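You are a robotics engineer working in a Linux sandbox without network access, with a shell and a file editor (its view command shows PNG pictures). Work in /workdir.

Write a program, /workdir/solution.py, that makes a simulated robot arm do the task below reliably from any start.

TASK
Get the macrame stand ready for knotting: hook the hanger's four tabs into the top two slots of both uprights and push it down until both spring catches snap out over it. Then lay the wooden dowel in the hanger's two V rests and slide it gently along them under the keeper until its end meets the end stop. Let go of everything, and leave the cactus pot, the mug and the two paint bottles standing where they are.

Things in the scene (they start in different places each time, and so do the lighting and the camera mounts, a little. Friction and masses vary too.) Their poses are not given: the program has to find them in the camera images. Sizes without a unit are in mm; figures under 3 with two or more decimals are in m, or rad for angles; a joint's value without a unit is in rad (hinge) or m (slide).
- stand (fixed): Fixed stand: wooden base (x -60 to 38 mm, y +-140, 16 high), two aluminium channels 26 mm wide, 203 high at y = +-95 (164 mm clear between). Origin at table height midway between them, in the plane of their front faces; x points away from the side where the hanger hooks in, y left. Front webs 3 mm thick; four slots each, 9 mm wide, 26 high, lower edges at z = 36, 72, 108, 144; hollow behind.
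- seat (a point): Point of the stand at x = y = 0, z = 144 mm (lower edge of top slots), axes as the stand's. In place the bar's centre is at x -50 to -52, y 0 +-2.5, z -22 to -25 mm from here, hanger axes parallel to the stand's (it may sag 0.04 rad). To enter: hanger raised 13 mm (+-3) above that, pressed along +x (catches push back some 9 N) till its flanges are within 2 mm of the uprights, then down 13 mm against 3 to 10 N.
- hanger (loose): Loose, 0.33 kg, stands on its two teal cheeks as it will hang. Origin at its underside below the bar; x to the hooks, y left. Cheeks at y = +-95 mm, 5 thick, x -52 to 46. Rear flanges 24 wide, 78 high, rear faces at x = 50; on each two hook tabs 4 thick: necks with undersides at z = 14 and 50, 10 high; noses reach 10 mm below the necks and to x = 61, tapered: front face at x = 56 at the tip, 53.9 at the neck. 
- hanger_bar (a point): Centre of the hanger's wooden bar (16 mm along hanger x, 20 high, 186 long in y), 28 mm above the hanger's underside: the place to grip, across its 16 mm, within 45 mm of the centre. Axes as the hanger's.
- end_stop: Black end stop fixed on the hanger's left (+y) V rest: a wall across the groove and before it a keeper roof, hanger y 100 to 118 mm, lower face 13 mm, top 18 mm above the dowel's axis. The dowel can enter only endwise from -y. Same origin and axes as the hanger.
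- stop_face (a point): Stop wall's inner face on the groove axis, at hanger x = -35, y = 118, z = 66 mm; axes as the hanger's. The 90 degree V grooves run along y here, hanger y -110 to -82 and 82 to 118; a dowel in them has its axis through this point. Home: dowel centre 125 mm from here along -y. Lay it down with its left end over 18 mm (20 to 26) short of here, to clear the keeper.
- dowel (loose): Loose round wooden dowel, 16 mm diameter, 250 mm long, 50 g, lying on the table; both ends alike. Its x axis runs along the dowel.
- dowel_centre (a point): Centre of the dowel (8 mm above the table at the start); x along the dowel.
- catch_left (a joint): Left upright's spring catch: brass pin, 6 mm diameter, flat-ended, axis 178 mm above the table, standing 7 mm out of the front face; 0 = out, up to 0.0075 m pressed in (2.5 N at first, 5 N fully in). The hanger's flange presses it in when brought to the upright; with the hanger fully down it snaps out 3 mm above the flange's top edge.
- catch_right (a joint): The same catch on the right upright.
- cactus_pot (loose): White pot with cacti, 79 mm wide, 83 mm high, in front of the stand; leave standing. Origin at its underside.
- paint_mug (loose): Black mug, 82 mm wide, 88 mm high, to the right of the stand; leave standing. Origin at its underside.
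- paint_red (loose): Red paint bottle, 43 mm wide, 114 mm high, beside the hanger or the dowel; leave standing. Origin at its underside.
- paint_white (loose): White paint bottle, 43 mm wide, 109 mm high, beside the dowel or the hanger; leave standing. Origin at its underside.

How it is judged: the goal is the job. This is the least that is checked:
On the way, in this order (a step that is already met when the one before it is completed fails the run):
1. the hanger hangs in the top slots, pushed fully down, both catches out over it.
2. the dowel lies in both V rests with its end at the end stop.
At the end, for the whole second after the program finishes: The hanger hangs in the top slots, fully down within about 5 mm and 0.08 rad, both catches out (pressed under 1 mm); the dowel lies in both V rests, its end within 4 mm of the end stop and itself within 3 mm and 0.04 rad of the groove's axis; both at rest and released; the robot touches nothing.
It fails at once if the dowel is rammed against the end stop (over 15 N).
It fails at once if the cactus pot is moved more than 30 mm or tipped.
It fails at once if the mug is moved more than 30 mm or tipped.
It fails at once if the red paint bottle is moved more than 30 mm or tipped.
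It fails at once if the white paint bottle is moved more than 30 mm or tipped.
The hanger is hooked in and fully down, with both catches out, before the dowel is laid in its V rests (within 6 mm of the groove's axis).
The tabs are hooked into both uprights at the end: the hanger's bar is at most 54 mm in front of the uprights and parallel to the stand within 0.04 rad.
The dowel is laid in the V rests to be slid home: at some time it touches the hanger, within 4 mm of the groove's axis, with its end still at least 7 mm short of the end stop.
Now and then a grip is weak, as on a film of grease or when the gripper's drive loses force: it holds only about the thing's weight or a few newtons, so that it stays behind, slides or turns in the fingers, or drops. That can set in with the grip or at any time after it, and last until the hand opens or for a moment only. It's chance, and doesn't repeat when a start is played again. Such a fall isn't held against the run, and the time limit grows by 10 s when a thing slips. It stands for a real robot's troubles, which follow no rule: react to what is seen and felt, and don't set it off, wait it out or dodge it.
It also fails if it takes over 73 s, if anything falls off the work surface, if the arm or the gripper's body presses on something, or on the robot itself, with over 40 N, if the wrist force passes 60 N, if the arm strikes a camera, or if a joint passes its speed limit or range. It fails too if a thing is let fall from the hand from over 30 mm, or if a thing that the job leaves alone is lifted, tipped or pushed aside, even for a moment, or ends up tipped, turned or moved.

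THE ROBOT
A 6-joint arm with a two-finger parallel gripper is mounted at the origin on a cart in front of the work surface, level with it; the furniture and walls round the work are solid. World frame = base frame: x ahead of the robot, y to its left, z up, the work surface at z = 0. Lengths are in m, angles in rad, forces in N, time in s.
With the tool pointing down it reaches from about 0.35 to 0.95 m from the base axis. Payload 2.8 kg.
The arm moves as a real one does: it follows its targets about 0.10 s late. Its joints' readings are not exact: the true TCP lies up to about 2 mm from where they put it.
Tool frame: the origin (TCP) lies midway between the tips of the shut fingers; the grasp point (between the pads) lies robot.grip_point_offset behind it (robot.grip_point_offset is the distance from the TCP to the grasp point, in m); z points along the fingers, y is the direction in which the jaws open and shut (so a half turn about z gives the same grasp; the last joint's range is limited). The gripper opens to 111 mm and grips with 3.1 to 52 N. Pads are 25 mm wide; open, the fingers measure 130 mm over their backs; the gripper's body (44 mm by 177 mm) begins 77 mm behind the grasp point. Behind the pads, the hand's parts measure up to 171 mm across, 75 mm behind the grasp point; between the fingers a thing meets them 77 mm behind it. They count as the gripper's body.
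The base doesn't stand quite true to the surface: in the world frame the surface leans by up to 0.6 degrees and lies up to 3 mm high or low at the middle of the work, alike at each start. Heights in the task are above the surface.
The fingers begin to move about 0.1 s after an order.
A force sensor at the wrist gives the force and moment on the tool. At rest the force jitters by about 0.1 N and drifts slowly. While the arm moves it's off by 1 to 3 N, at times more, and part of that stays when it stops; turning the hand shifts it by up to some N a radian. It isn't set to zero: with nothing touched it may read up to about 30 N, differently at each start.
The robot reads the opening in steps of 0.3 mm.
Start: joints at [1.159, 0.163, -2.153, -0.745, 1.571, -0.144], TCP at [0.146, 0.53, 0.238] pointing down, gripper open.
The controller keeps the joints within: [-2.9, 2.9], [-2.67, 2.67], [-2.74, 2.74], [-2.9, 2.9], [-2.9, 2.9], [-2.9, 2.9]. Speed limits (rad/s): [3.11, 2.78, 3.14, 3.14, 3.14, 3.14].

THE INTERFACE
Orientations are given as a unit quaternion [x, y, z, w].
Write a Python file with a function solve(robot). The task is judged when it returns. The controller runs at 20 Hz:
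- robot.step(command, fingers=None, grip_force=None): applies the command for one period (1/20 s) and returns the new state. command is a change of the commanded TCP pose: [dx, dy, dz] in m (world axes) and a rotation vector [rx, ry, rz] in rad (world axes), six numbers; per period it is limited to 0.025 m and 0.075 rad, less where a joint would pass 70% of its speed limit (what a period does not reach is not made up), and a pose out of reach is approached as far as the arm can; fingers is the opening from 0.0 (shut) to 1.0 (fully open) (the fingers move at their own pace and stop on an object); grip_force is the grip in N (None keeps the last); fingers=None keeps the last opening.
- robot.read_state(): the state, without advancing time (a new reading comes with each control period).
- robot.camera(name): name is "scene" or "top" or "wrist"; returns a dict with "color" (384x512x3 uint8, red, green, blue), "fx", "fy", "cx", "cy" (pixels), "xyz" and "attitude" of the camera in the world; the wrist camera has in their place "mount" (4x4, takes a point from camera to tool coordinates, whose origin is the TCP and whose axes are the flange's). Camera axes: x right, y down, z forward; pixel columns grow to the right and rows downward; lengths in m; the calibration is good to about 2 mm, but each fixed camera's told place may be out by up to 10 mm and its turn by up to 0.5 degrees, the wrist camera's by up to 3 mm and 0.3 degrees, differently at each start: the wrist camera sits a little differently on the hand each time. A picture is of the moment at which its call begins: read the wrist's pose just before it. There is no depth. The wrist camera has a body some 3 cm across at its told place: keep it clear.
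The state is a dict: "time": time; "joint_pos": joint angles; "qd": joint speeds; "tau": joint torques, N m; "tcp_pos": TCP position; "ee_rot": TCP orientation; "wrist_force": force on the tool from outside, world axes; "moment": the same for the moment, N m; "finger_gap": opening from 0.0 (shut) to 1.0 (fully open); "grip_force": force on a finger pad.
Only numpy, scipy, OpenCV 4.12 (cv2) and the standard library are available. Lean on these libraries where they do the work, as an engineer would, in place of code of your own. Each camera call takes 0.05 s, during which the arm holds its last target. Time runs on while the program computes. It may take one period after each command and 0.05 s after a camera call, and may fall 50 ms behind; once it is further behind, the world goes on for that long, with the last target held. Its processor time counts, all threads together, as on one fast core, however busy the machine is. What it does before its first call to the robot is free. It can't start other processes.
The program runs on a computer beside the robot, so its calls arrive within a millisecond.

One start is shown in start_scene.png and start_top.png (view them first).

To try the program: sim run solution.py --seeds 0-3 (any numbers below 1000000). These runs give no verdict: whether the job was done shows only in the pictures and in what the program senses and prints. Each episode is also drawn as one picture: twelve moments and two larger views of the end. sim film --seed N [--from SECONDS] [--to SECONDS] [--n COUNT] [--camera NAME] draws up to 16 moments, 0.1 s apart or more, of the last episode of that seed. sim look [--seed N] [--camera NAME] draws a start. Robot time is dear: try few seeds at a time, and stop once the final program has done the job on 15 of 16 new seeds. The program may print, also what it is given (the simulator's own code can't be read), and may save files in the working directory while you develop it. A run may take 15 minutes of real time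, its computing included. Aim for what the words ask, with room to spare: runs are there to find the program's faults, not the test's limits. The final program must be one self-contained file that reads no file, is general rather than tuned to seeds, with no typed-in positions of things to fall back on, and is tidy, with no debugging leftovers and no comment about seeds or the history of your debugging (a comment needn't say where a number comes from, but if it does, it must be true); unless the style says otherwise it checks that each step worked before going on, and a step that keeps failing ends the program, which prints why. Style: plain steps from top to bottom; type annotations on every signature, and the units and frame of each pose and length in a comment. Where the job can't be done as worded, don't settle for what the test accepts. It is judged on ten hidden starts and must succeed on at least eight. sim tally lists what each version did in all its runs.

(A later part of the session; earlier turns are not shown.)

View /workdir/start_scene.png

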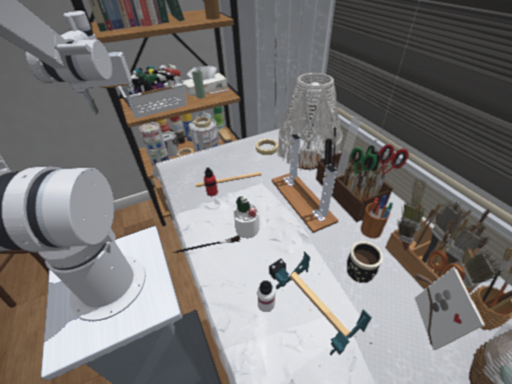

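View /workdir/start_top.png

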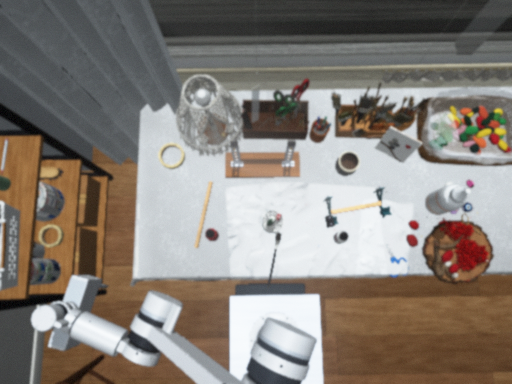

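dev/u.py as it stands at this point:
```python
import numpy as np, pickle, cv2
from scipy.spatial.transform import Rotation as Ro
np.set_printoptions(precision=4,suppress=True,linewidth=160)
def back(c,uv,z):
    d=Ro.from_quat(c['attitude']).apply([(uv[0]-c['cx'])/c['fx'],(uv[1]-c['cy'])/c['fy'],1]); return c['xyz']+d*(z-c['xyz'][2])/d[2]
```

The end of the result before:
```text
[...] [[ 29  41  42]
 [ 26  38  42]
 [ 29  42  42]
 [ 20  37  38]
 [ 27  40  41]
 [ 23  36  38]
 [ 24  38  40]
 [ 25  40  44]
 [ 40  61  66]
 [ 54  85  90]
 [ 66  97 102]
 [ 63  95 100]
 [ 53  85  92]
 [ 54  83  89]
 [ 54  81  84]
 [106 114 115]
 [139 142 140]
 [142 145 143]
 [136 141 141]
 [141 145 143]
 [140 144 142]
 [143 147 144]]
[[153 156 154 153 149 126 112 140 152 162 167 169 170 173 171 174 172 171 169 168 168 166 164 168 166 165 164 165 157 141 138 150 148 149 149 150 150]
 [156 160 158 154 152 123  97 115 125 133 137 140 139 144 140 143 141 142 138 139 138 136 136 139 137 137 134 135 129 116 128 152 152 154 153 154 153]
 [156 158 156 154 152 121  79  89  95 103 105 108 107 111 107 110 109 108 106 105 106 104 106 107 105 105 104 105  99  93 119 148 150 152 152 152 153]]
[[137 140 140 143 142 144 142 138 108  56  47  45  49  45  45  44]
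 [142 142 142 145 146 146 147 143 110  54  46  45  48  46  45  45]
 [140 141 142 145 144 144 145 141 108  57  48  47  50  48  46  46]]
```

```bash
cd /workdir; cat > solution.py <<'E'
"""Hook the hanger into the macrame stand, then lay the dowel in it and slide it home.

Lengths are in m, angles in rad and forces in N unless a comment says mm or px.
A pose is a 4x4 matrix that takes points from a thing's own frame to the world frame,
unless its comment names another frame. The stand and hanger frames are the task's.
The dowel frame has its origin at the dowel's centre, y along the dowel and z up.
"""
from dataclasses import dataclass
from typing import Any, Optional, Sequence

import cv2
import numpy as np
from scipy.optimize import least_squares
from scipy.spatial.transform import Rotation

Array = np.ndarray
Numbers = Sequence[float]
inv = np.linalg.inv
MM = 1e-3
PERIOD = 0.05  # s
FULL_GAP = 0.111  # m between the open pads


class StepFailed(Exception):
    """A step did not work; the message says why."""


# ---------------------------------------------------------------- geometry

def pose(xyz: Numbers = (0, 0, 0), angles: Numbers = (0, 0, 0)) -> Array:
    """Pose from a position (m) and roll, pitch, yaw (rad), all in the parent frame."""
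    matrix = np.eye(4)
    matrix[:3, :3] = Rotation.from_euler("xyz", angles).as_matrix()
    matrix[:3, 3] = xyz
    return matrix


def numbers(matrix: Array) -> Array:
    """Position (m) and roll, pitch, yaw (rad) of a pose, in its parent frame."""
    return np.r_[matrix[:3, 3], Rotation.from_matrix(matrix[:3, :3]).as_euler("xyz")]


def shift(x: float = 0.0, y: float = 0.0, z: float = 0.0) -> Array:
    """A pure translation, m."""
    return pose((x, y, z))


def quat_pose(xyz: Array, quaternion: Array) -> Array:
    return pose(xyz, Rotation.from_quat(quaternion).as_euler("xyz"))


def apply(matrix: Array, points: Array) -> Array:
    return points @ matrix[:3, :3].T + matrix[:3, 3]


def wrap(angle: float, middle: float, period: float) -> float:
    """The angle, changed by whole periods to lie nearest to middle (rad)."""
    return (angle - middle + period / 2) % period - period / 2 + middle


# ---------------------------------------------------------------- models of the things

# How a surface looks: grey, wood or brass, teal or black, or covered by a finger.
PLAIN, WARM, DARK, HIDDEN = range(4)


@dataclass
class Box:
    frame: Array  # pose of the box's centre in the thing's frame
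    half: Array  # half sizes along the box's axes, m
    shade: int


def box(x: Numbers, y: Numbers, z: Numbers, shade: int, pitch: float = 0.0) -> Box:
    """A box between limits given in mm in the thing's frame, pitched about its centre."""
    limits = np.sort([x, y, z]) * MM
    return Box(pose(limits.mean(1), (0, pitch, 0)), np.ptp(limits, axis=1) / 2, shade)


def placed(boxes: Sequence[Box], frame: Array) -> list[Box]:
    return [Box(frame @ b.frame, b.half, b.shade) for b in boxes]


class Model:
    """A thing as a set of boxes, with points spread along their edges."""

    def __init__(self, boxes: list[Box], wood: Numbers) -> None:
        self.boxes = boxes
        # Its long wooden part: x of the middle, width, length, height seen; m, own frame.
        self.wood = np.array(wood) * MM
        points, tangents = [], []
        for b in boxes:
            for axis in range(3):
                count = int(np.clip(b.half[axis] / (1.5 * MM), 2, 24))
                along = np.linspace(-1, 1, count + 2)[1:-1]
                unit = [(t, u, v) for t in along for u in (-1, 1) for v in (-1, 1)]
                points.append(apply(b.frame, np.roll(unit, axis, axis=1) * b.half))
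                tangents.append(np.tile(b.frame[:3, axis], (len(unit), 1)))
        self.points = np.vstack(points)  # m, own frame
        self.tangents = np.vstack(tangents)


# Sizes below are in mm; those the task leaves out were measured in wrist pictures.

def stand_model() -> Model:
    boxes = [box((-60, 38), (-140, 140), (0, 16), WARM)]
    for y in (95, -95):
        boxes += [box((-19.5, 0), (y - 22.5, y + 22.5), (16, 18), PLAIN),  # foot plate
                  box((0, 15.5), (y - 13, y + 13), (16, 199), PLAIN),  # upright
                  box((-1.8, 16.4), (y - 14, y + 14), (199, 204), DARK),  # cap
                  box((-7, 0), (y - 3, y + 3), (175, 181), WARM)]  # catch
    return Model(boxes, wood=(-11, 98, 280, 16))


def hanger_model() -> Model:
    boxes = [box((-8, 8), (-92.5, 92.5), (18, 38), WARM),  # bar
             box((-55, -15), (100, 118), (79, 84), DARK),  # keeper
             box((-55, -15), (118, 123), (55, 84), DARK)]  # stop wall
    for y, rest in ((95, (82, 118)), (-95, (-110, -82))):
        cheek = (y - 2.5, y + 2.5)
        boxes += [box((-52, 46), cheek, (0, 24.5), DARK),  # beam
                  box((-42.7, -27.3), cheek, (24.5, 52), DARK),  # post
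                  box((-11, 53), cheek, (36.3, 48), DARK, -0.76),  # brace
                  box((46, 50), (y - 12, y + 12), (0, 78), DARK),  # flange
                  box((-45.7, -16.5), rest, (52.6, 56.6), DARK, -np.pi / 4),  # V rest
                  box((-53.5, -24.3), rest, (52.6, 56.6), DARK, np.pi / 4)]
    return Model(boxes, wood=(0, 16, 186, 33))


def dowel_model() -> Model:
    slabs = [box((-7.9, 7.9), (-125, 125), (-2.1, 2.1), WARM, k * np.pi / 6) for k in range(6)]
    return Model(slabs, wood=(0, 16, 250, 0))


STAND, HANGER, DOWEL = stand_model(), hanger_model(), dowel_model()


# ---------------------------------------------------------------- vision

EDGE_INSET = 0.7  # px by which the pictures show an outline inside the true one
WRIST_ROWS = 328  # px; below this row the wrist camera sees only the hand

# How far a guess may be out: x, y, z (m) and roll, pitch, yaw (rad) in the thing's frame.
ON_TABLE = (0.02, 0.02, 0.01, 0.004, 0.004, 0.1)
ANY_TILT = (0.02, 0.02, 0.02, 0.1, 0.1, 0.1)
IN_JAWS = (0.003, 0.005, 0.005, 0.02, 0.003, 0.005)
ROUND = (0.02, 0.02, 0.01, 0.02, 0.001, 0.1)


class View:
    """One picture with the pose of its camera."""

    def __init__(self, shot: dict, camera: Array, fingers: Sequence[Box] = ()) -> None:
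        self.rgb = shot["color"].astype(np.float32)
        self.focal = np.array([shot["fx"], shot["fy"]])  # px
        self.centre = np.array([shot["cx"], shot["cy"]])  # px
        self.camera = camera
        self.fingers = list(fingers)  # world frame
        self.warm = self.rgb[..., 0] - self.rgb[..., 2]
        self.dark = -self.rgb[..., 0]

    def project(self, points: Array) -> Array:
        """Pixels of world points."""
        local = apply(inv(self.camera), points)
        return local[:, :2] / local[:, 2:] * self.focal + self.centre

    def rays(self, pixels: Array) -> Array:
        """World directions through pixels, scaled to 1 m of depth."""
        slopes = (pixels - self.centre) / self.focal
        return np.c_[slopes, np.ones(len(pixels))] @ self.camera[:3, :3].T

    def cast(self, boxes: Sequence[Box], pixels: Array) -> tuple[Array, Array]:
        """Shade and depth (m) of the nearest of the world-frame boxes at each pixel."""
        rays = self.rays(pixels).T
        shade, depth = np.full(len(pixels), PLAIN), np.full(len(pixels), np.inf)
        for b in boxes:
            origin = (self.camera[:3, 3] - b.frame[:3, 3]) @ b.frame[:3, :3]
            scale = 1 / (b.frame[:3, :3].T @ rays + 1e-12)
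            middle, span = -origin[:, None] * scale, b.half[:, None] * np.abs(scale)
            near = (middle - span).max(0)
            hit = (near > 0) & (near < (middle + span).min(0)) & (near < depth)
            shade[hit], depth[hit] = b.shade, near[hit]
        return shade, depth


def search(view: View, model: Model, height: float, around: Numbers, span: Numbers,
           yaws: Array) -> Array:
    """Rough pose of a level thing, found by the outline of its long wooden part.

    Its origin is taken to be at world z = height and within span of around (world x, y; m).
    """
    cell = 3 * MM
    offset, width, length, top = model.wood
    half = int((np.hypot(*span) + length / 2) / cell) + 8  # cells
    wide, long = int(width / cell) | 1, int(length / cell) | 1  # cells
    corners = np.float32([[0, 0], [0, 1], [1, 0], [1, 1]]) * 2 * half  # column, row
    grid = (np.arange(2 * half + 1) - half) * cell  # m; rows along x, columns along y
    best, found = 0.0, None
    for yaw in yaws:
        plane = pose((*around, height), (0, 0, yaw))
        local = np.c_[(corners[:, ::-1] - half) * cell, np.full(4, top)]
        warp = cv2.getPerspectiveTransform(np.float32(view.project(apply(plane, local))), corners)
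        warm = cv2.warpPerspective(view.warm, warp, (len(grid), len(grid)))
        body, rim = cv2.blur(warm, (7, wide)), cv2.blur(warm, (7, 2))
        beside = np.maximum(np.roll(rim, wide // 2 + 4, 0), np.roll(rim, -wide // 2 - 3, 0))
        beyond = np.maximum(np.roll(body, long // 2 + 5, 1), np.roll(body, -long // 2 - 4, 1))
        ridge = body - beside
        weakest = cv2.erode(ridge, np.ones((1, long - 8), np.uint8))
        score = weakest + cv2.blur(ridge, (long, 1)) - 2 * np.abs(beyond)
        for axis in range(2):
            score[np.abs(np.add.outer(*np.outer(plane[axis, :2], grid))) > span[axis]] = 0
        _, value, _, (column, row) = cv2.minMaxLoc(score)
        if value > best:
            best, found = value, plane @ shift(grid[row] - offset, grid[column])
    search.best = best
    if best < 20:
        raise StepFailed(f"no wooden part {length / MM:.0f} mm long is in view")
    return found


def outline(view: View, model: Model, at: Array, others: Sequence[Box]) -> tuple[Array, ...]:
    """The model's edge points that the view should show as a change of shade.

    Returns the points (m, own frame), the image normals that point into the warm or dark
    side, and whether that side is warm.
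    """
    world = apply(at, model.points)
    pixels = view.project(world)
    run = view.project(apply(at, model.points + model.tangents * MM)) - pixels
    size = np.linalg.norm(run, axis=1)
    normals = run[:, ::-1] * (1, -1) / (size[:, None] + 1e-9)
    probes = np.vstack([pixels + step * normals for step in (0.01, -0.01, 2.5, -2.5)])
    shade, depth = view.cast(placed(model.boxes, at) + view.fingers + list(others), probes)
    shade, depth = shade.reshape(4, -1), depth.reshape(4, -1)
    in_front = np.abs(depth[:2].min(0) - apply(inv(view.camera), world)[:, 2]) < 2 * MM
    clean = (shade[0] != shade[1]) & (shade[:2] == shade[2:]).all(0) & (shade != HIDDEN).all(0)
    in_frame = (pixels > 4).all(1) & (pixels < (view.rgb.shape[1] - 5, WRIST_ROWS)).all(1)
    keep = in_front & clean & in_frame & (size > 0.2)
    warm = (shade[:2] == WARM).any(0)
    normals[shade[0] != np.where(warm, WARM, DARK)] *= -1
    return model.points[keep], normals[keep], warm[keep]


def find_edges(view: View, pixels: Array, normals: Array, warm: Array,
               reach: float) -> tuple[Array, Array]:
    """The picture's edge within reach (px) along each normal, and whether it is distinct."""
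    steps = np.arange(-reach - 1.5, reach + 1.6, 0.5)
    profile = np.zeros((len(pixels), len(steps)))
    for side in (-1, 0, 1):
        starts = pixels + side * normals[:, ::-1] * (1, -1)
        line = np.float32(starts[:, None] + steps[:, None] * normals[:, None])
        samples = [cv2.remap(image, line, None, cv2.INTER_LINEAR, borderMode=cv2.BORDER_REPLICATE)
                   for image in (view.warm, view.dark)]
        profile += np.where(warm[:, None], *samples) / 3
    rise, steps = profile[:, 4:] - profile[:, :-4], steps[2:-2]
    peak = 1 + np.argmax((rise * np.exp(-0.5 * (steps / reach) ** 2))[:, 1:-1], axis=1)
    before, top, after = (rise[np.arange(len(peak)), peak + k] for k in (-1, 0, 1))
    fraction = np.clip(0.5 * (before - after) / np.minimum(before - 2 * top + after, -1e-6), -1, 1)
    offset = steps[peak] + 0.5 * fraction - EDGE_INSET
    return pixels + offset[:, None] * normals, top > 10


def fit(model: Model, views: Sequence[View], guess: Array, spread: Numbers,
        others: Sequence[Box] = ()) -> tuple[Array, float]:
    """Pose that lays the model on the edges in wrist views, and the share of edges it matches.

    others are the world-frame boxes of things that may hide it.
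    """
    def moved(change: Array) -> Array:
        return guess @ pose(*(change * spread).reshape(2, 3))

    def misses(change: Array) -> Array:  # px
        at = moved(change)
        return np.concatenate([((view.project(apply(at, points)) - edges) * normals).sum(1)
                               for view, points, normals, edges in matches])

    def cost(change: Array, scale: float) -> Array:
        miss = misses(change)  # Cauchy loss on the edges, square loss on the guess
        return np.r_[np.sign(miss) * scale * np.sqrt(np.log1p((miss / scale) ** 2)), change]

    change = np.zeros(6)
    for reach in (12, 7, 4, 2.5, 2.5):  # px
        matches, expected = [], 0
        for view in views:
            points, normals, warm = outline(view, model, moved(change), others)
            if len(points) < 20:
                return guess, 0.0
            pixels = view.project(apply(moved(change), points))
            edges, distinct = find_edges(view, pixels, normals, warm, reach)
            matches.append((view, points[distinct], normals[distinct], edges[distinct]))
            expected += len(points)
        change = least_squares(cost, change, args=(reach / 4,), max_nfev=5).x
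    return moved(change), float(np.sum(np.abs(misses(change)) < 1.2) / expected)


def measure(name: str, model: Model, views: Sequence[View], guess: Array, spread: Numbers,
            others: Sequence[Box] = ()) -> Array:
    """As fit, but a poor match fails the step."""
    found, share = fit(model, views, guess, spread, others)
    if share < 0.5:
        raise StepFailed(f"the {name} matches only {share:.0%} of its expected outline")
    return found


def find_obstacles(top: View) -> Array:
    """World points (m) on the dark bottle caps, mug and cactus, taken to be 0.1 m high."""
    grey = top.rgb.mean(2)
    dark = np.uint8(grey < 0.5 * np.percentile(grey, 80))
    rows, columns = np.nonzero(cv2.morphologyEx(dark, cv2.MORPH_OPEN, np.ones((4, 4), np.uint8)))
    rays, eye = top.rays(np.c_[columns, rows]), top.camera[:3, 3]
    points = eye + rays * (0.1 - eye[2]) / rays[:, 2:]
    return points[(np.abs(points[:, :2] - WORK_MIDDLE) < WORK_SPAN).all(1)]


def catches_out(view: View, stand: Array) -> bool:
    """Whether brass shows where the outer part of each catch should be."""
    tips = apply(stand, np.array([[-5, 95, 179], [-5, -95, 179]]) * MM)
    for pixel in view.project(tips):
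        red, green, blue = cv2.getRectSubPix(view.rgb, (5, 5), tuple(pixel)).reshape(-1, 3).T
        catches_out.n = np.sum((green > 1.3 * blue) & (red > green) & (red > 40))
        if catches_out.n < 5:
            return False
    return True


# ---------------------------------------------------------------- the arm

# The "hand" frame is at the TCP with x along the jaws' travel, y towards the wrist camera and
# z up the fingers, so that a hand ready to grip a thing has that thing's axes.
TOOL_IN_HAND = pose(angles=(np.pi, 0, np.pi / 2))


class Arm:
    def __init__(self, robot: Any) -> None:
        self.robot = robot
        self.state = robot.read_state()
        self.target = self.hand()  # commanded pose of the hand
        self.holding: Optional[str] = None

    def hand(self) -> Array:
        """Measured pose of the hand."""
        return quat_pose(self.state["tcp_pos"], self.state["ee_rot"]) @ inv(TOOL_IN_HAND)

    def gap(self) -> float:
        """Distance between the pads, m."""
        return self.state["finger_gap"] * FULL_GAP

    def step(self, target: Array, **gripper: float) -> None:
        """Command a hand pose for one period; fails if a held thing has left the jaws."""
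        turn = Rotation.from_matrix(target[:3, :3] @ self.target[:3, :3].T).as_rotvec()
        self.state = self.robot.step(np.r_[target[:3, 3] - self.target[:3, 3], turn], **gripper)
        self.target = target
        if self.holding and self.gap() < 10 * MM:
            name, self.holding = self.holding, None
            raise StepFailed(f"the {name} is not between the fingers")

    def wait(self, seconds: float) -> Array:
        """Hold still; returns the mean wrist force (world frame) over the last 0.2 s."""
        forces = []
        for _ in range(round(seconds / PERIOD)):
            self.step(self.target)
            forces.append(self.state["wrist_force"])
        return np.mean(forces[-4:], axis=0)

    def move(self, *goals: Array, speed: float = 0.35) -> None:
        """Move the hand through poses along straight lines with rounded corners; speed in m/s."""
        knots = np.array([numbers(p) for p in (self.target, *goals)])
        bearing = np.arctan2(knots[:, 1], knots[:, 0])
        knots[:, 5] = wrap(knots[:, 5], bearing - np.pi / 2, 2 * np.pi)  # last joint's range
        legs = np.diff(knots, axis=0)
        seconds = np.hypot(np.linalg.norm(legs[:, :3], axis=1) / speed,
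                           np.linalg.norm(legs[:, 3:], axis=1) / 1.2)
        times = np.r_[0, np.cumsum(seconds + 1e-6)]
        window = np.hanning(10)[1:-1]
        ticks = np.arange(2 - len(window), times[-1] / PERIOD + len(window)) * PERIOD
        path = [np.convolve(np.interp(ticks, times, k), window / window.sum(), "valid")
                for k in knots.T]
        for point in np.transpose(path):
            self.step(pose(point[:3], point[3:]))

    def settle(self, goal: Array, speed: float = 0.35) -> None:
        """Move the hand to a pose and take up most of the error that is left."""
        self.move(goal, speed=speed)
        self.wait(0.4)
        self.move(goal @ inv(self.hand()) @ self.target)

    def press(self, direction: Array, distance: float, limit: float, zero: Array,
              speed: float) -> bool:
        """Advance along a world direction until the force against it passes limit.

        zero is the wrist force with nothing touched. False if distance (m) runs out first.
        """
        for _ in range(round(distance / (speed * PERIOD))):
            self.step(shift(*direction * speed * PERIOD) @ self.target)
            if (zero - self.state["wrist_force"]) @ direction > limit:
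                return True
        return False

    def jaws(self, gap: float, force: Optional[float] = None) -> None:
        """Order a finger gap (m) and grip force without waiting for them."""
        if gap > 0:
            self.holding = None
        self.step(self.target, fingers=gap / FULL_GAP, grip_force=force)

    def grip(self, name: str, force: float) -> None:
        """Close on a wooden part 16 mm thick."""
        self.jaws(0.0, force)
        self.wait(0.25)
        for _ in range(20):
            before = self.gap()
            self.wait(0.1)
            if before - self.gap() < 0.5 * MM:
                break
        if abs(self.gap() - 16 * MM) > 3 * MM:
            raise StepFailed(f"the fingers closed to {self.gap() / MM:.0f} mm on the {name}")
        self.holding = name

    def release(self, gap: float) -> None:
        """Open to a gap (m) and wait for the fingers."""
        self.jaws(gap)
        for _ in range(20):
            self.wait(PERIOD)
            if self.gap() > gap - 4 * MM:
                return

    def look(self) -> View:
        """A wrist picture."""
        self.state = self.robot.read_state()
        tool = self.hand() @ TOOL_IN_HAND
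        shot = self.robot.camera("wrist")
        pad = self.gap() / 2 / MM  # the finger boxes are in mm in the tool frame
        fingers = [box((-15, 15), (side * (pad - 3), side * (pad + thick)), (-90, tip), HIDDEN)
                   for side in (1, -1) for thick, tip in ((14, 3), (45, -55))]
        return View(shot, tool @ shot["mount"], placed(fingers, tool))

    def look_from(self, hand: Array) -> View:
        self.move(hand)
        self.wait(0.25)
        return self.look()

    def look_from_top(self) -> View:
        shot = self.robot.camera("top")
        return View(shot, quat_pose(shot["xyz"], shot["attitude"]))


# ---------------------------------------------------------------- the job

WORK_MIDDLE, WORK_SPAN = (0.52, 0.0), (0.22, 0.50)  # world x, y: the table within reach, m
TRAVEL = 0.26  # world z of the TCP that clears the uprights, m
JAWS_CLEAR = 0.044  # finger gap for reaching round the bar or the dowel, m
SEATED = shift(-0.050, 0, 0.094)  # hanger fully down, stand frame
ENTRY = shift(-0.050, 0, 0.107)  # hanger with its tabs through the slots, stand frame
HOME = shift(-0.035, -0.007, 0.066)  # dowel at the end stop, hanger frame


def grip_offset(thing: Array, obstacles: Array, most: float) -> float:
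    """Offset along the thing's y (m) nearest its middle where the hand's body has room."""
    local = apply(inv(thing), obstacles)
    offsets = np.array(sorted(np.linspace(-most, most, 19), key=abs))
    beyond_x = np.maximum(np.abs(local[:, :1]) - 0.089, 0)
    beyond_y = np.maximum(np.abs(local[:, 1:2] - offsets) - 0.022, 0)
    room = np.hypot(beyond_x, beyond_y).min(0, initial=0.018)
    return float(offsets[np.argmax(room)])


def look_closely(arm: Arm, model: Model, rough: Array, height: float) -> tuple[View, Array]:
    """View a thing from a height (m) above its rough pose; returns the view and a better guess."""
    view = arm.look_from(rough @ shift(z=height))
    at = numbers(rough)
    yaws = at[5] + np.arange(-0.09, 0.1, 0.03)
    return view, search(view, model, at[2], at[:2], (0.05, 0.05), yaws)


def locate_stand(arm: Arm, rough: Array) -> Array:
    above = arm.look_from(rough @ shift(-0.07, 0, 0.28))
    at = numbers(rough)
    guess = search(above, STAND, 0.0, at[:2], (0.05, 0.05), at[5] + np.arange(-0.09, 0.1, 0.03))
    guess = measure("stand", STAND, [above], guess, ON_TABLE)
    views = [above] + [arm.look_from(guess @ shift(*hand))
                       for hand in ((-0.075, -0.01, 0.21), (-0.065, 0, 0.15))]
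    stand = measure("stand", STAND, views, guess, ANY_TILT)
    arm.move(stand @ shift(-0.12, 0, 0.2))
    return stand


def solve(robot: Any) -> None:
    cv2.setNumThreads(1)
    arm = Arm(robot)
    top = arm.look_from_top()
    facing_away = np.arange(-0.8, 0.81, 0.04)
    stand0 = search(top, STAND, 0.0, WORK_MIDDLE, WORK_SPAN, facing_away)
    hanger = search(top, HANGER, 0.0, WORK_MIDDLE, WORK_SPAN, facing_away)
    dowel = search(top, DOWEL, 0.008, WORK_MIDDLE, WORK_SPAN, np.arange(0, np.pi, 0.04))
    stand = locate_stand(arm, stand0)
    error = shift(*(stand - stand0)[:2, 3])
    hanger, dowel, obstacles = error @ hanger, error @ dowel, apply(error, find_obstacles(top))

    arm.jaws(0.08)
    view, guess = look_closely(arm, HANGER, hanger, 0.17)
    guess[:3, :3] = pose(angles=(0, 0, 0))[:3, :3] @ stand[:3, :3] @ pose(angles=(0, 0, numbers(inv(stand) @ guess)[5]))[:3, :3]
    hanger = measure("hanger", HANGER, [view], guess, ON_TABLE)
    off = grip_offset(hanger, obstacles, 0.027)
    arm.jaws(JAWS_CLEAR)
    v2 = arm.look_from(hanger @ shift(0, off, 0.10))
    hanger = measure("hanger", HANGER, [v2], hanger, ON_TABLE)
    arm.settle(hanger @ shift(0, off, 0.012), 0.15)
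    arm.grip("hanger", 52)
    held = inv(arm.hand()) @ hanger
    view = arm.look()
    seen0 = inv(arm.hand()) @ measure("hanger", HANGER, [view], hanger, IN_JAWS)
    print('off', off, 'held', numbers(held), numbers(seen0))
    arm.move(shift(z=0.145) @ arm.target, speed=0.2)
    at = numbers(inv(stand) @ hanger)
    arm.move(stand @ shift(min(at[0], -0.10), at[1] * 0.8, 0.145) @ inv(held), stand @ shift(-0.10, 0, 0.13) @ inv(held))
    arm.move(stand @ ENTRY @ shift(-0.02) @ inv(held), speed=0.15)
    arm.wait(0.2)
    view = arm.look()
    seen = inv(arm.hand()) @ measure("hanger", HANGER, [view], arm.hand() @ seen0, IN_JAWS, placed(STAND.boxes, stand))
    print('seen', numbers(seen))
    held = seen
    arm.settle(stand @ ENTRY @ shift(-0.016) @ inv(held))
    zero = arm.wait(0.3)
    print('t', arm.state['time'], 'start', numbers(inv(stand @ ENTRY) @ arm.hand() @ held))
    robot.mark('insert', stand @ ENTRY, held, zero)
    hit = arm.press(stand[:3, 0], 0.024, 15, zero, 0.012)
    arm.wait(0.3)
    arm.look()
    at = numbers(inv(stand @ ENTRY) @ arm.hand() @ held)
    print('in', hit, at)
    if at[0] < -0.005:
        return
    hit = arm.press(-stand[:3, 2], 0.022, 18, zero, 0.012)
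    arm.wait(0.3)
    arm.look()
    print('down', hit, numbers(inv(stand @ SEATED) @ arm.hand() @ held))
    robot.mark('end')
    arm.release(JAWS_CLEAR)
    arm.move(shift(z=0.06) @ arm.target, speed=0.2)
    arm.jaws(FULL_GAP)
    view = arm.look_from(stand @ shift(-0.06, 0, 0.28))
    hanger = measure("hanger", HANGER, [view], stand @ SEATED, ANY_TILT, placed(STAND.boxes, stand))
    print('hung', numbers(inv(stand @ SEATED) @ hanger), catches_out(view, stand), catches_out.n)
    st2 = measure("stand", STAND, [view], stand, ON_TABLE, placed(HANGER.boxes, hanger))
    print('hung2', numbers(inv(st2 @ SEATED) @ hanger))
    hanger = stand @ inv(st2) @ hanger

    at = numbers(dowel)
    dowel = pose(at[:3], (0, 0, wrap(at[5], np.arctan2(at[1], at[0]) - 0.6, np.pi)))
    view, guess = look_closely(arm, DOWEL, dowel, 0.2)
    dowel = measure("dowel", DOWEL, [view], guess, ROUND)
    off = grip_offset(dowel, obstacles, 0.036)
    arm.jaws(JAWS_CLEAR)
    print('dowel', numbers(dowel), off)
    at = numbers(dowel)
    dowel = pose(at[:3], (0, 0, at[5]))
    arm.move(dowel @ shift(0, off, 0.15), dowel @ shift(0, off, 0.03), speed=0.25)
    arm.move(dowel @ shift(0, off, 0.001), speed=0.1)
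    zero = arm.wait(0.3)
    robot.mark('touch', dowel, np.eye(4), zero)
    hit = arm.press(np.array([0, 0, -1.]), 0.018, 4, zero, 0.015)
    print('touch', hit, numbers(inv(dowel) @ arm.hand()))
    arm.move(arm.hand() @ shift(z=0.0015))
    arm.grip("dowel", 25)
    robot.mark('end')
    held = inv(arm.hand()) @ dowel
    view = arm.look()
    print('held', numbers(held), numbers(inv(arm.hand()) @ fit(DOWEL, [view], dowel, IN_JAWS)[0]))
    arm.move(shift(z=0.14) @ arm.target, speed=0.25)
    at = numbers(inv(stand) @ dowel)
    laid = hanger @ HOME @ shift(y=-0.024)
    arm.move(stand @ shift(min(at[0], -0.11), at[1], 0.225) @ inv(held), laid @ shift(z=0.06) @ inv(held))
    arm.move(laid @ shift(z=0.025) @ inv(held), speed=0.15)
    arm.wait(0.2)
    view = arm.look()
    seen = inv(arm.hand()) @ fit(DOWEL, [view], arm.hand() @ held, IN_JAWS)[0]
    print('seen', numbers(seen), 'hanger', numbers(inv(hanger) @ fit(HANGER, [view], hanger, IN_JAWS, placed(DOWEL.boxes, arm.hand() @ seen) + placed(STAND.boxes, stand))[0]))
    held[0, 3] = seen[0, 3]
    arm.settle(laid @ shift(z=0.007) @ inv(held), 0.1)
    zero = arm.wait(0.3)
    robot.mark('lay', hanger @ HOME, held, zero)
    hit = arm.press(-hanger[:3, 2], 0.014, 2.0, zero, 0.01)
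    print('laid', hit, numbers(inv(laid) @ arm.hand() @ held))
    arm.move(arm.hand())
    arm.jaws(0, 5)
    zero = arm.wait(0.4)
    arm.look()
    hit = arm.press(hanger[:3, 1], 0.030, 5.0, zero, 0.012)
    arm.wait(0.2)
    print('slid', hit, numbers(inv(hanger @ HOME) @ arm.hand() @ held))
    arm.look()
    arm.release(JAWS_CLEAR)
    robot.mark('end')
    arm.move(shift(z=0.05) @ arm.target, speed=0.2)
    arm.jaws(FULL_GAP)
    view = arm.look_from(stand @ shift(-0.075, -0.02, 0.28))
    hanger = measure("hanger", HANGER, [view], hanger, ANY_TILT, placed(STAND.boxes, stand) + placed(DOWEL.boxes, hanger @ HOME))
    dowel = measure("dowel", DOWEL, [view], hanger @ HOME, ROUND, placed(STAND.boxes, stand) + placed(HANGER.boxes, hanger))
    print('final', numbers(inv(hanger @ HOME) @ dowel), arm.state['time'])
E
cat > dev/run.py <<'E'
import sys, pickle, time, numpy as np, traceback, glob
sys.path.insert(0,'/workdir')
import solution as S
class Rec:
    def __init__(s,r): s.r=r; s.log=[]; s.shots=[]; s.marks=[]; s.cmd=np.zeros(3); s.st=r.read_state(); s.grip_point_offset=r.grip_point_offset; s.fits=[]
    def read_state(s): s.st=s.r.read_state(); return s.st
    def step(s,c,**k):
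        s.st=s.r.step(c,**k); s.cmd=s.cmd+c[:3]; s.log.append((s.st,s.cmd)); return s.st
    def camera(s,n):
        c=s.r.camera(n); s.shots.append((s.st,c)); return c
    def mark(s,*a): s.marks.append((len(s.log),)+a)
def solve(robot):
    np.set_printoptions(precision=4,suppress=True,linewidth=160)
    r=Rec(robot); f=S.fit
    names={id(S.STAND):'stand',id(S.HANGER):'hanger',id(S.DOWEL):'dowel'}
    def fit(m,v,g,sp,o=()):
        t=time.process_time(); T,q=f(m,v,g,sp,o); r.fits.append((names[id(m)],len(r.shots)-1,g,T,q))
        print(f"  [{r.st['time']:.1f}] fit {names[id(m)]} shot{len(r.shots)-1} q={q:.2f} cpu={time.process_time()-t:.2f}",S.numbers(T)); return T,q
    S.fit=fit
    try: S.solve(r)
    except Exception: traceback.print_exc(file=sys.stdout)
    S.fit=f
    n=f"/workdir/dev/log_{int(time.time()*100)%10**8}.pkl"; print(n)
    pickle.dump((r.log,r.shots,r.marks,r.fits),open(n,'wb'))
E
cat > dev/t2.py <<'E'
import sys; sys.path.insert(0,'..')
from u import *; from solution import *; import time
cv2.setNumThreads(1)
s,o=pickle.load(open('p0.pkl','rb')); c=dict(o['top']); out=[]
for i in [1,2,3,4,5,6]+list(range(9,21)):
    im=cv2.imread(f'../pics/look_{i}.png'); c['color']=im[...,::-1].copy(); v=View(c,quat_pose(c['xyz'],c['attitude'])); t=time.time(); r=[]
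    ob=find_obstacles(v)
    for p in v.project(ob): im[int(round(p[1])),int(round(p[0]))]=(255,0,255)
    for m,z,y in((STAND,0,np.arange(-.8,.81,.04)),(HANGER,0,np.arange(-.8,.81,.04)),(DOWEL,.008,np.arange(0,np.pi,.04))):
        T=search(v,m,z,WORK_MIDDLE,WORK_SPAN,y); r.append(round(search.best)); 
        if m is not STAND: r.append(round(grip_offset(T,ob,.036)*1e3))
        a=v.project(apply(T,np.array([[m.wood[0],k*m.wood[2]/2,m.wood[3]] for k in(1,-1)]))); cv2.line(im,*[tuple(x) for x in a.round().astype(int)],(255,0,0))
    print(i,r,time.time()-t); out.append(cv2.resize(im[110:290,130:430],None,fx=1.5,fy=1.5))
cv2.imwrite('m.png',np.vstack([np.hstack(out[i:i+3]) for i in range(0,18,3)]))
E
cd dev; python3 t2.py
```

View /workdir/dev/m.png

```text
1 [102, 148, 0, 129, 12] 1.7832980155944824
2 [99, 148, 0, 121, 0] 1.5837790966033936
3 [109, 149, 0, 128, 0] 1.603975534439087
4 [101, 134, 0, 122, 0] 1.578779697418213
5 [136, 129, 0, 129, 0] 1.6408946514129639
6 [122, 126, -16, 116, 0] 1.7193334102630615
9 [95, 111, 0, 102, 0] 1.5297203063964844
10 [74, 143, -32, 121, 0] 1.8228724002838135
11 [131, 112, 0, 108, 0] 1.675367832183838
12 [107, 118, 0, 82, 0] 1.8050572872161865
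13 [99, 138, 0, 120, -4] 1.636669397354126
14 [105, 145, 0, 131, 0] 1.737825870513916
15 [100, 134, -12, 100, 0] 1.7093870639801025
16 [93, 145, -8, 106, 0] 1.8021438121795654
17 [92, 141, 0, 116, 0] 1.990189552307129
18 [95, 112, 0, 101, 0] 1.8507330417633057
19 [136, 140, 0, 128, 0] 1.6855628490447998
20 [66, 132, 0, 95, 0] 1.607224702835083
```

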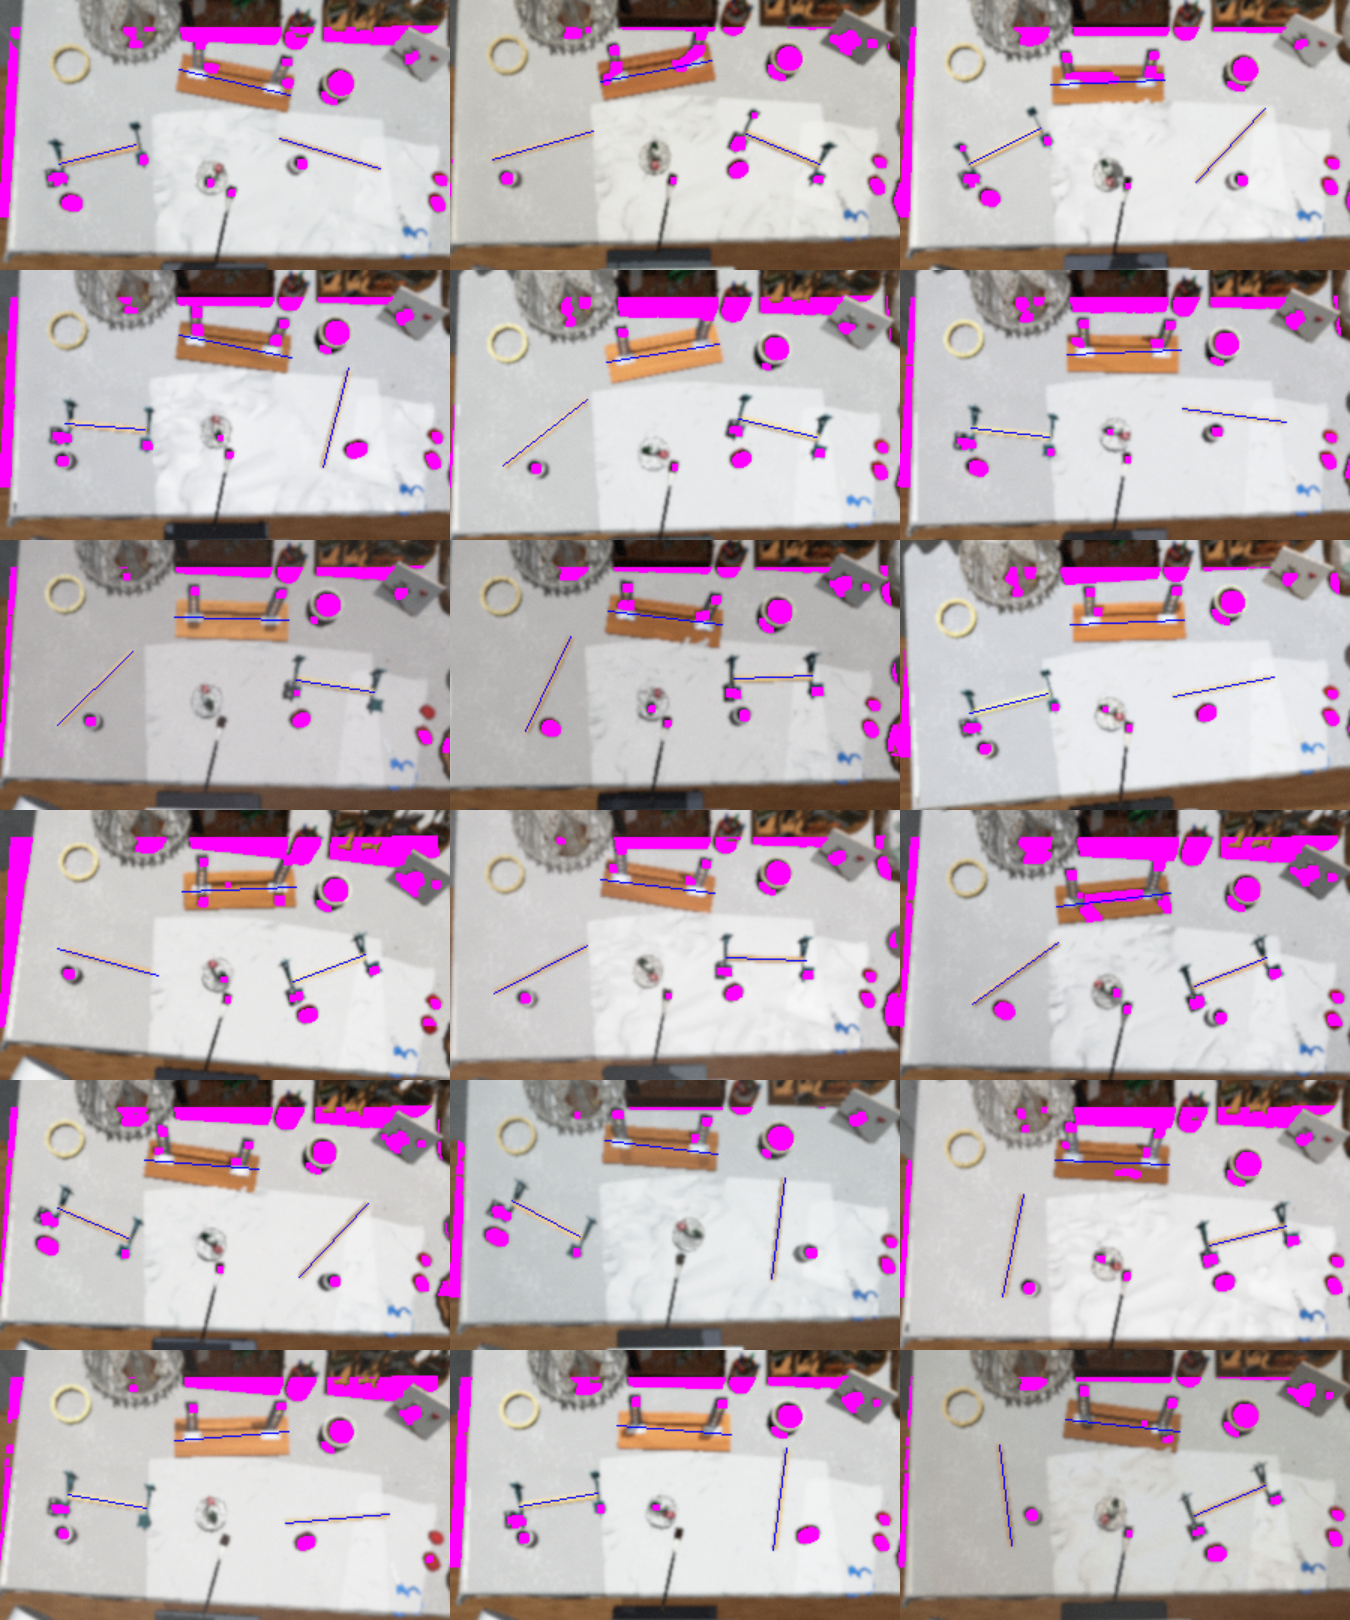

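```bash
cd /workdir; python3 - <<'E'
s=open('solution.py').read()
a=s.index("    cell = 3 * MM"); b=s.index("    search.best = best")
s=s[:a]+'''    cell = 3 * MM
    offset, width, length, top = model.wood
    wide, long = int(width / cell) | 1, int(length / cell) | 1  # cells
    square = np.array([[-1, -1], [-1, 1], [1, 1], [1, -1]])
    best, found = 0.0, None
    for yaw in yaws:
        # Map the plane of the wood with its x down the rows and its y along the columns.
        plane = pose((*around, height), (0, 0, yaw))
        area = (square * span) @ plane[:2, :2] / cell  # cells
        half = np.int32(area.max(0) + np.array([wide, long]) / 2 + 10)  # cells
        corners = view.project(apply(plane, np.c_[square * half * cell, np.full(4, top)]))
        warp = cv2.getPerspectiveTransform(np.float32(corners),
                                           np.float32((square + 1) * half)[:, ::-1].copy())
        warm = cv2.warpPerspective(view.warm, warp, tuple(2 * half[::-1]))
        body, rim = cv2.blur(warm, (7, wide)), cv2.blur(warm, (7, 1))
        beside = np.maximum(np.roll(rim, wide // 2 + 2, 0), np.roll(rim, -(wide // 2) - 2, 0))
        beyond = np.maximum(np.roll(body, long // 2 + 5, 1), np.roll(body, -(long // 2) - 5, 1))
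        ridge = body - beside
        weakest = cv2.erode(ridge, np.ones((1, long - 8), np.uint8))
        score = weakest + cv2.blur(ridge, (long, 1)) - 2 * np.abs(beyond)
        inside = cv2.fillConvexPoly(np.zeros(warm.shape, np.uint8), np.int32(area + half)[:, ::-1], 1)
        _, value, _, (column, row) = cv2.minMaxLoc(score, inside)
        if value > best:
            x, y = ((row, column) - half) * cell
            best, found = value, plane @ shift(x - offset, y)
'''+s[b:]
s=s.replace("np.ones((4, 4), np.uint8)","np.ones((3, 3), np.uint8)")
open('solution.py','w').write(s)
E
cd dev; sed -i 's/^    print(i,r/    if i==10: T=search(v,HANGER,0,WORK_MIDDLE,WORK_SPAN,np.arange(-.8,.81,.04)); L=apply(inv(T),ob); print(L[(abs(L[:,0])<.11)\&(abs(L[:,1])<.07)])\n    print(i,r/' t2.py; python3 t2.py; cd ..; sim run dev/run.py --seeds 0
```

```text
1 [99, 87, 0, 117, 12] 0.888723611831665
2 [80, 106, 0, 78, 0] 0.8877198696136475
3 [92, 111, 0, 115, 0] 0.8890833854675293
4 [94, 94, 0, 106, 0] 0.8159310817718506
5 [120, 104, 0, 103, 0] 0.8651483058929443
6 [121, 82, -4, 106, 0] 0.7984781265258789
9 [88, 89, 0, 81, 0] 0.8788304328918457
[[ 0.1098  0.0318  0.1   ]
 [ 0.1096  0.0284  0.1   ]
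 [ 0.1095  0.0249  0.1   ]
 [ 0.1094  0.0215  0.1   ]
 [ 0.1092  0.0181  0.1   ]
 [ 0.1091  0.0146  0.1   ]
 [ 0.1089  0.0112  0.1   ]
 [ 0.1088  0.0078  0.1   ]
 [ 0.1062  0.0321  0.1   ]
 [ 0.1061  0.0286  0.1   ]
 [ 0.106   0.0252  0.1   ]
 [ 0.1058  0.0218  0.1   ]
 [ 0.1057  0.0183  0.1   ]
 [ 0.1055  0.0149  0.1   ]
 [ 0.1054  0.0115  0.1   ]
 [ 0.1053  0.008   0.1   ]
 [ 0.1051  0.0046  0.1   ]
 [ 0.105   0.0012  0.1   ]
 [ 0.1048 -0.0023  0.1   ]
 [ 0.1047 -0.0057  0.1   ]
 [ 0.1026  0.0289  0.1   ]
 [ 0.1024  0.0255  0.1   ]
 [ 0.1023  0.022   0.1   ]
 [ 0.1021  0.0186  0.1   ]
 [ 0.102   0.0152  0.1   ]
 [ 0.1019  0.0117  0.1   ]
 [ 0.1017  0.0083  0.1   ]
 [ 0.1016  0.0049  0.1   ]
 [ 0.1014  0.0015  0.1   ]
 [ 0.1013 -0.002   0.1   ]
 [ 0.1012 -0.0054  0.1   ]
 [ 0.0988  0.0223  0.1   ]
 [ 0.0986  0.0189  0.1   ]
 [ 0.0985  0.0155  0.1   ]
 [ 0.0983  0.012   0.1   ]
 [ 0.0982  0.0086  0.1   ]
 [ 0.0981  0.0052  0.1   ]
 [ 0.0979  0.0017  0.1   ]
 [ 0.0978 -0.0017  0.1   ]
 [ 0.0976 -0.0051  0.1   ]
 [ 0.0948  0.0123  0.1   ]
 [ 0.0947  0.0089  0.1   ]
 [ 0.0945  0.0054  0.1   ]
 [ 0.0354 -0.0683  0.1   ]
 [ 0.032  -0.068   0.1   ]
 [ 0.0285 -0.0677  0.1   ]
 [ 0.0251 -0.0674  0.1   ]
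 [ 0.0216 -0.0671  0.1   ]
 [ 0.0146 -0.0698  0.1   ]
 [ 0.0111 -0.0695  0.1   ]
 [ 0.0077 -0.0692  0.1   ]
 [ 0.0043 -0.0689  0.1   ]
 [ 0.0008 -0.0686  0.1   ]
 [-0.0335 -0.0688  0.1   ]
 [-0.0369 -0.0685  0.1   ]
 [-0.0403 -0.0682  0.1   ]
 [-0.0436 -0.0679  0.1   ]
 [-0.047  -0.0676  0.1   ]
 [-0.0504 -0.0673  0.1   ]]
10 [50, 107, -32, 100, 0] 0.9979064464569092
11 [128, 75, 0, 92, 0] 0.8622334003448486
12 [97, 86, 0, 67, 0] 0.9188992977142334
13 [96, 120, 0, 94, -4] 0.8471672534942627
14 [95, 114, 0, 117, 0] 0.8935701847076416
15 [89, 103, -8, 92, 0] 0.924410343170166
16 [85, 104, 0, 93, 0] 0.9217042922973633
17 [81, 112, 0, 97, 0] 0.9836204051971436
18 [91, 81, 0, 87, 0] 0.9834322929382324
19 [124, 93, 0, 111, 0] 0.8685500621795654
20 [59, 96, 0, 84, 0] 1.1597614288330078
seed 0: stopped at 25.06 s: the force at the wrist passed 60 N (25.06 s, 0.46 s of it while the program computed)
  peaks (forces smoothed over 0.04 s; joint_speed as a share of its limit): {'wrist_N': 60.12, 'joint_speed': 0.3}
  printed:
      [3.1] fit stand shot1 q=0.91 cpu=0.07 [ 0.6324 -0.03    0.0016  0.006   0.0125 -0.1889]
      [4.8] fit stand shot3 q=0.90 cpu=0.10 [ 0.6327 -0.0301  0.0011  0.0077  0.0149 -0.1898]
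      [7.1] fit hanger shot4 q=0.98 cpu=0.07 [0.4388 0.2917 0.0066 0.0105 0.011  0.2338]
      [8.0] fit hanger shot5 q=0.96 cpu=0.07 [0.4393 0.2916 0.006  0.0088 0.0097 0.2335]
      [10.3] fit hanger shot6 q=0.92 cpu=0.06 [0.4391 0.2914 0.0046 0.0119 0.0072 0.2326]
    off 0.0 held [-0.0002 -0.0007 -0.012   0.0014  0.0011 -0.0011] [-0.0004 -0.0009 -0.0134  0.0046 -0.0015 -0.0019]
      [13.9] fit hanger shot7 q=0.80 cpu=0.07 [ 0.5642 -0.0175  0.1057  0.0112  0.0166 -0.1903]
    seen [-0.0003 -0.001  -0.0134  0.0036 -0.0026 -0.0018]
    t 15.4083 start [-0.0156 -0.0006  0.0009 -0.     -0.001  -0.0007]
    in True [-0.0006  0.0008 -0.0017 -0.0005  0.0059  0.0007]
    down True [-0.0006  0.0008  0.0007 -0.0006  0.0129  0.0007]
      [20.5] fit hanger shot10 q=0.91 cpu=0.09 [ 0.5841 -0.0204  0.0968  0.0059 -0.0162 -0.1905]
    hung [-0.0009  0.0011  0.001  -0.0019 -0.0311 -0.0005] True 25
      [20.5] fit stand shot10 q=0.92 cpu=0.06 [ 0.632  -0.0297  0.0018  0.0073  0.0148 -0.1876]
    hung2 [-0.0001  0.0009  0.0002 -0.0014 -0.031  -0.0027]
      [22.0] fit dowel shot11 q=1.00 cpu=0.05 [ 0.4489 -0.2554  0.0105  0.006   0.     -0.2888]
    dowel [ 0.4489 -0.2554  0.0105  0.006   0.     -0.2888] -0.011999999999999997
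    touch True [ 0.0002 -0.0118 -0.0095  0.0008 -0.0007 -0.    ]
seed 0 drawn, picture: /workdir/pics/film_3_0.png
1 run
```

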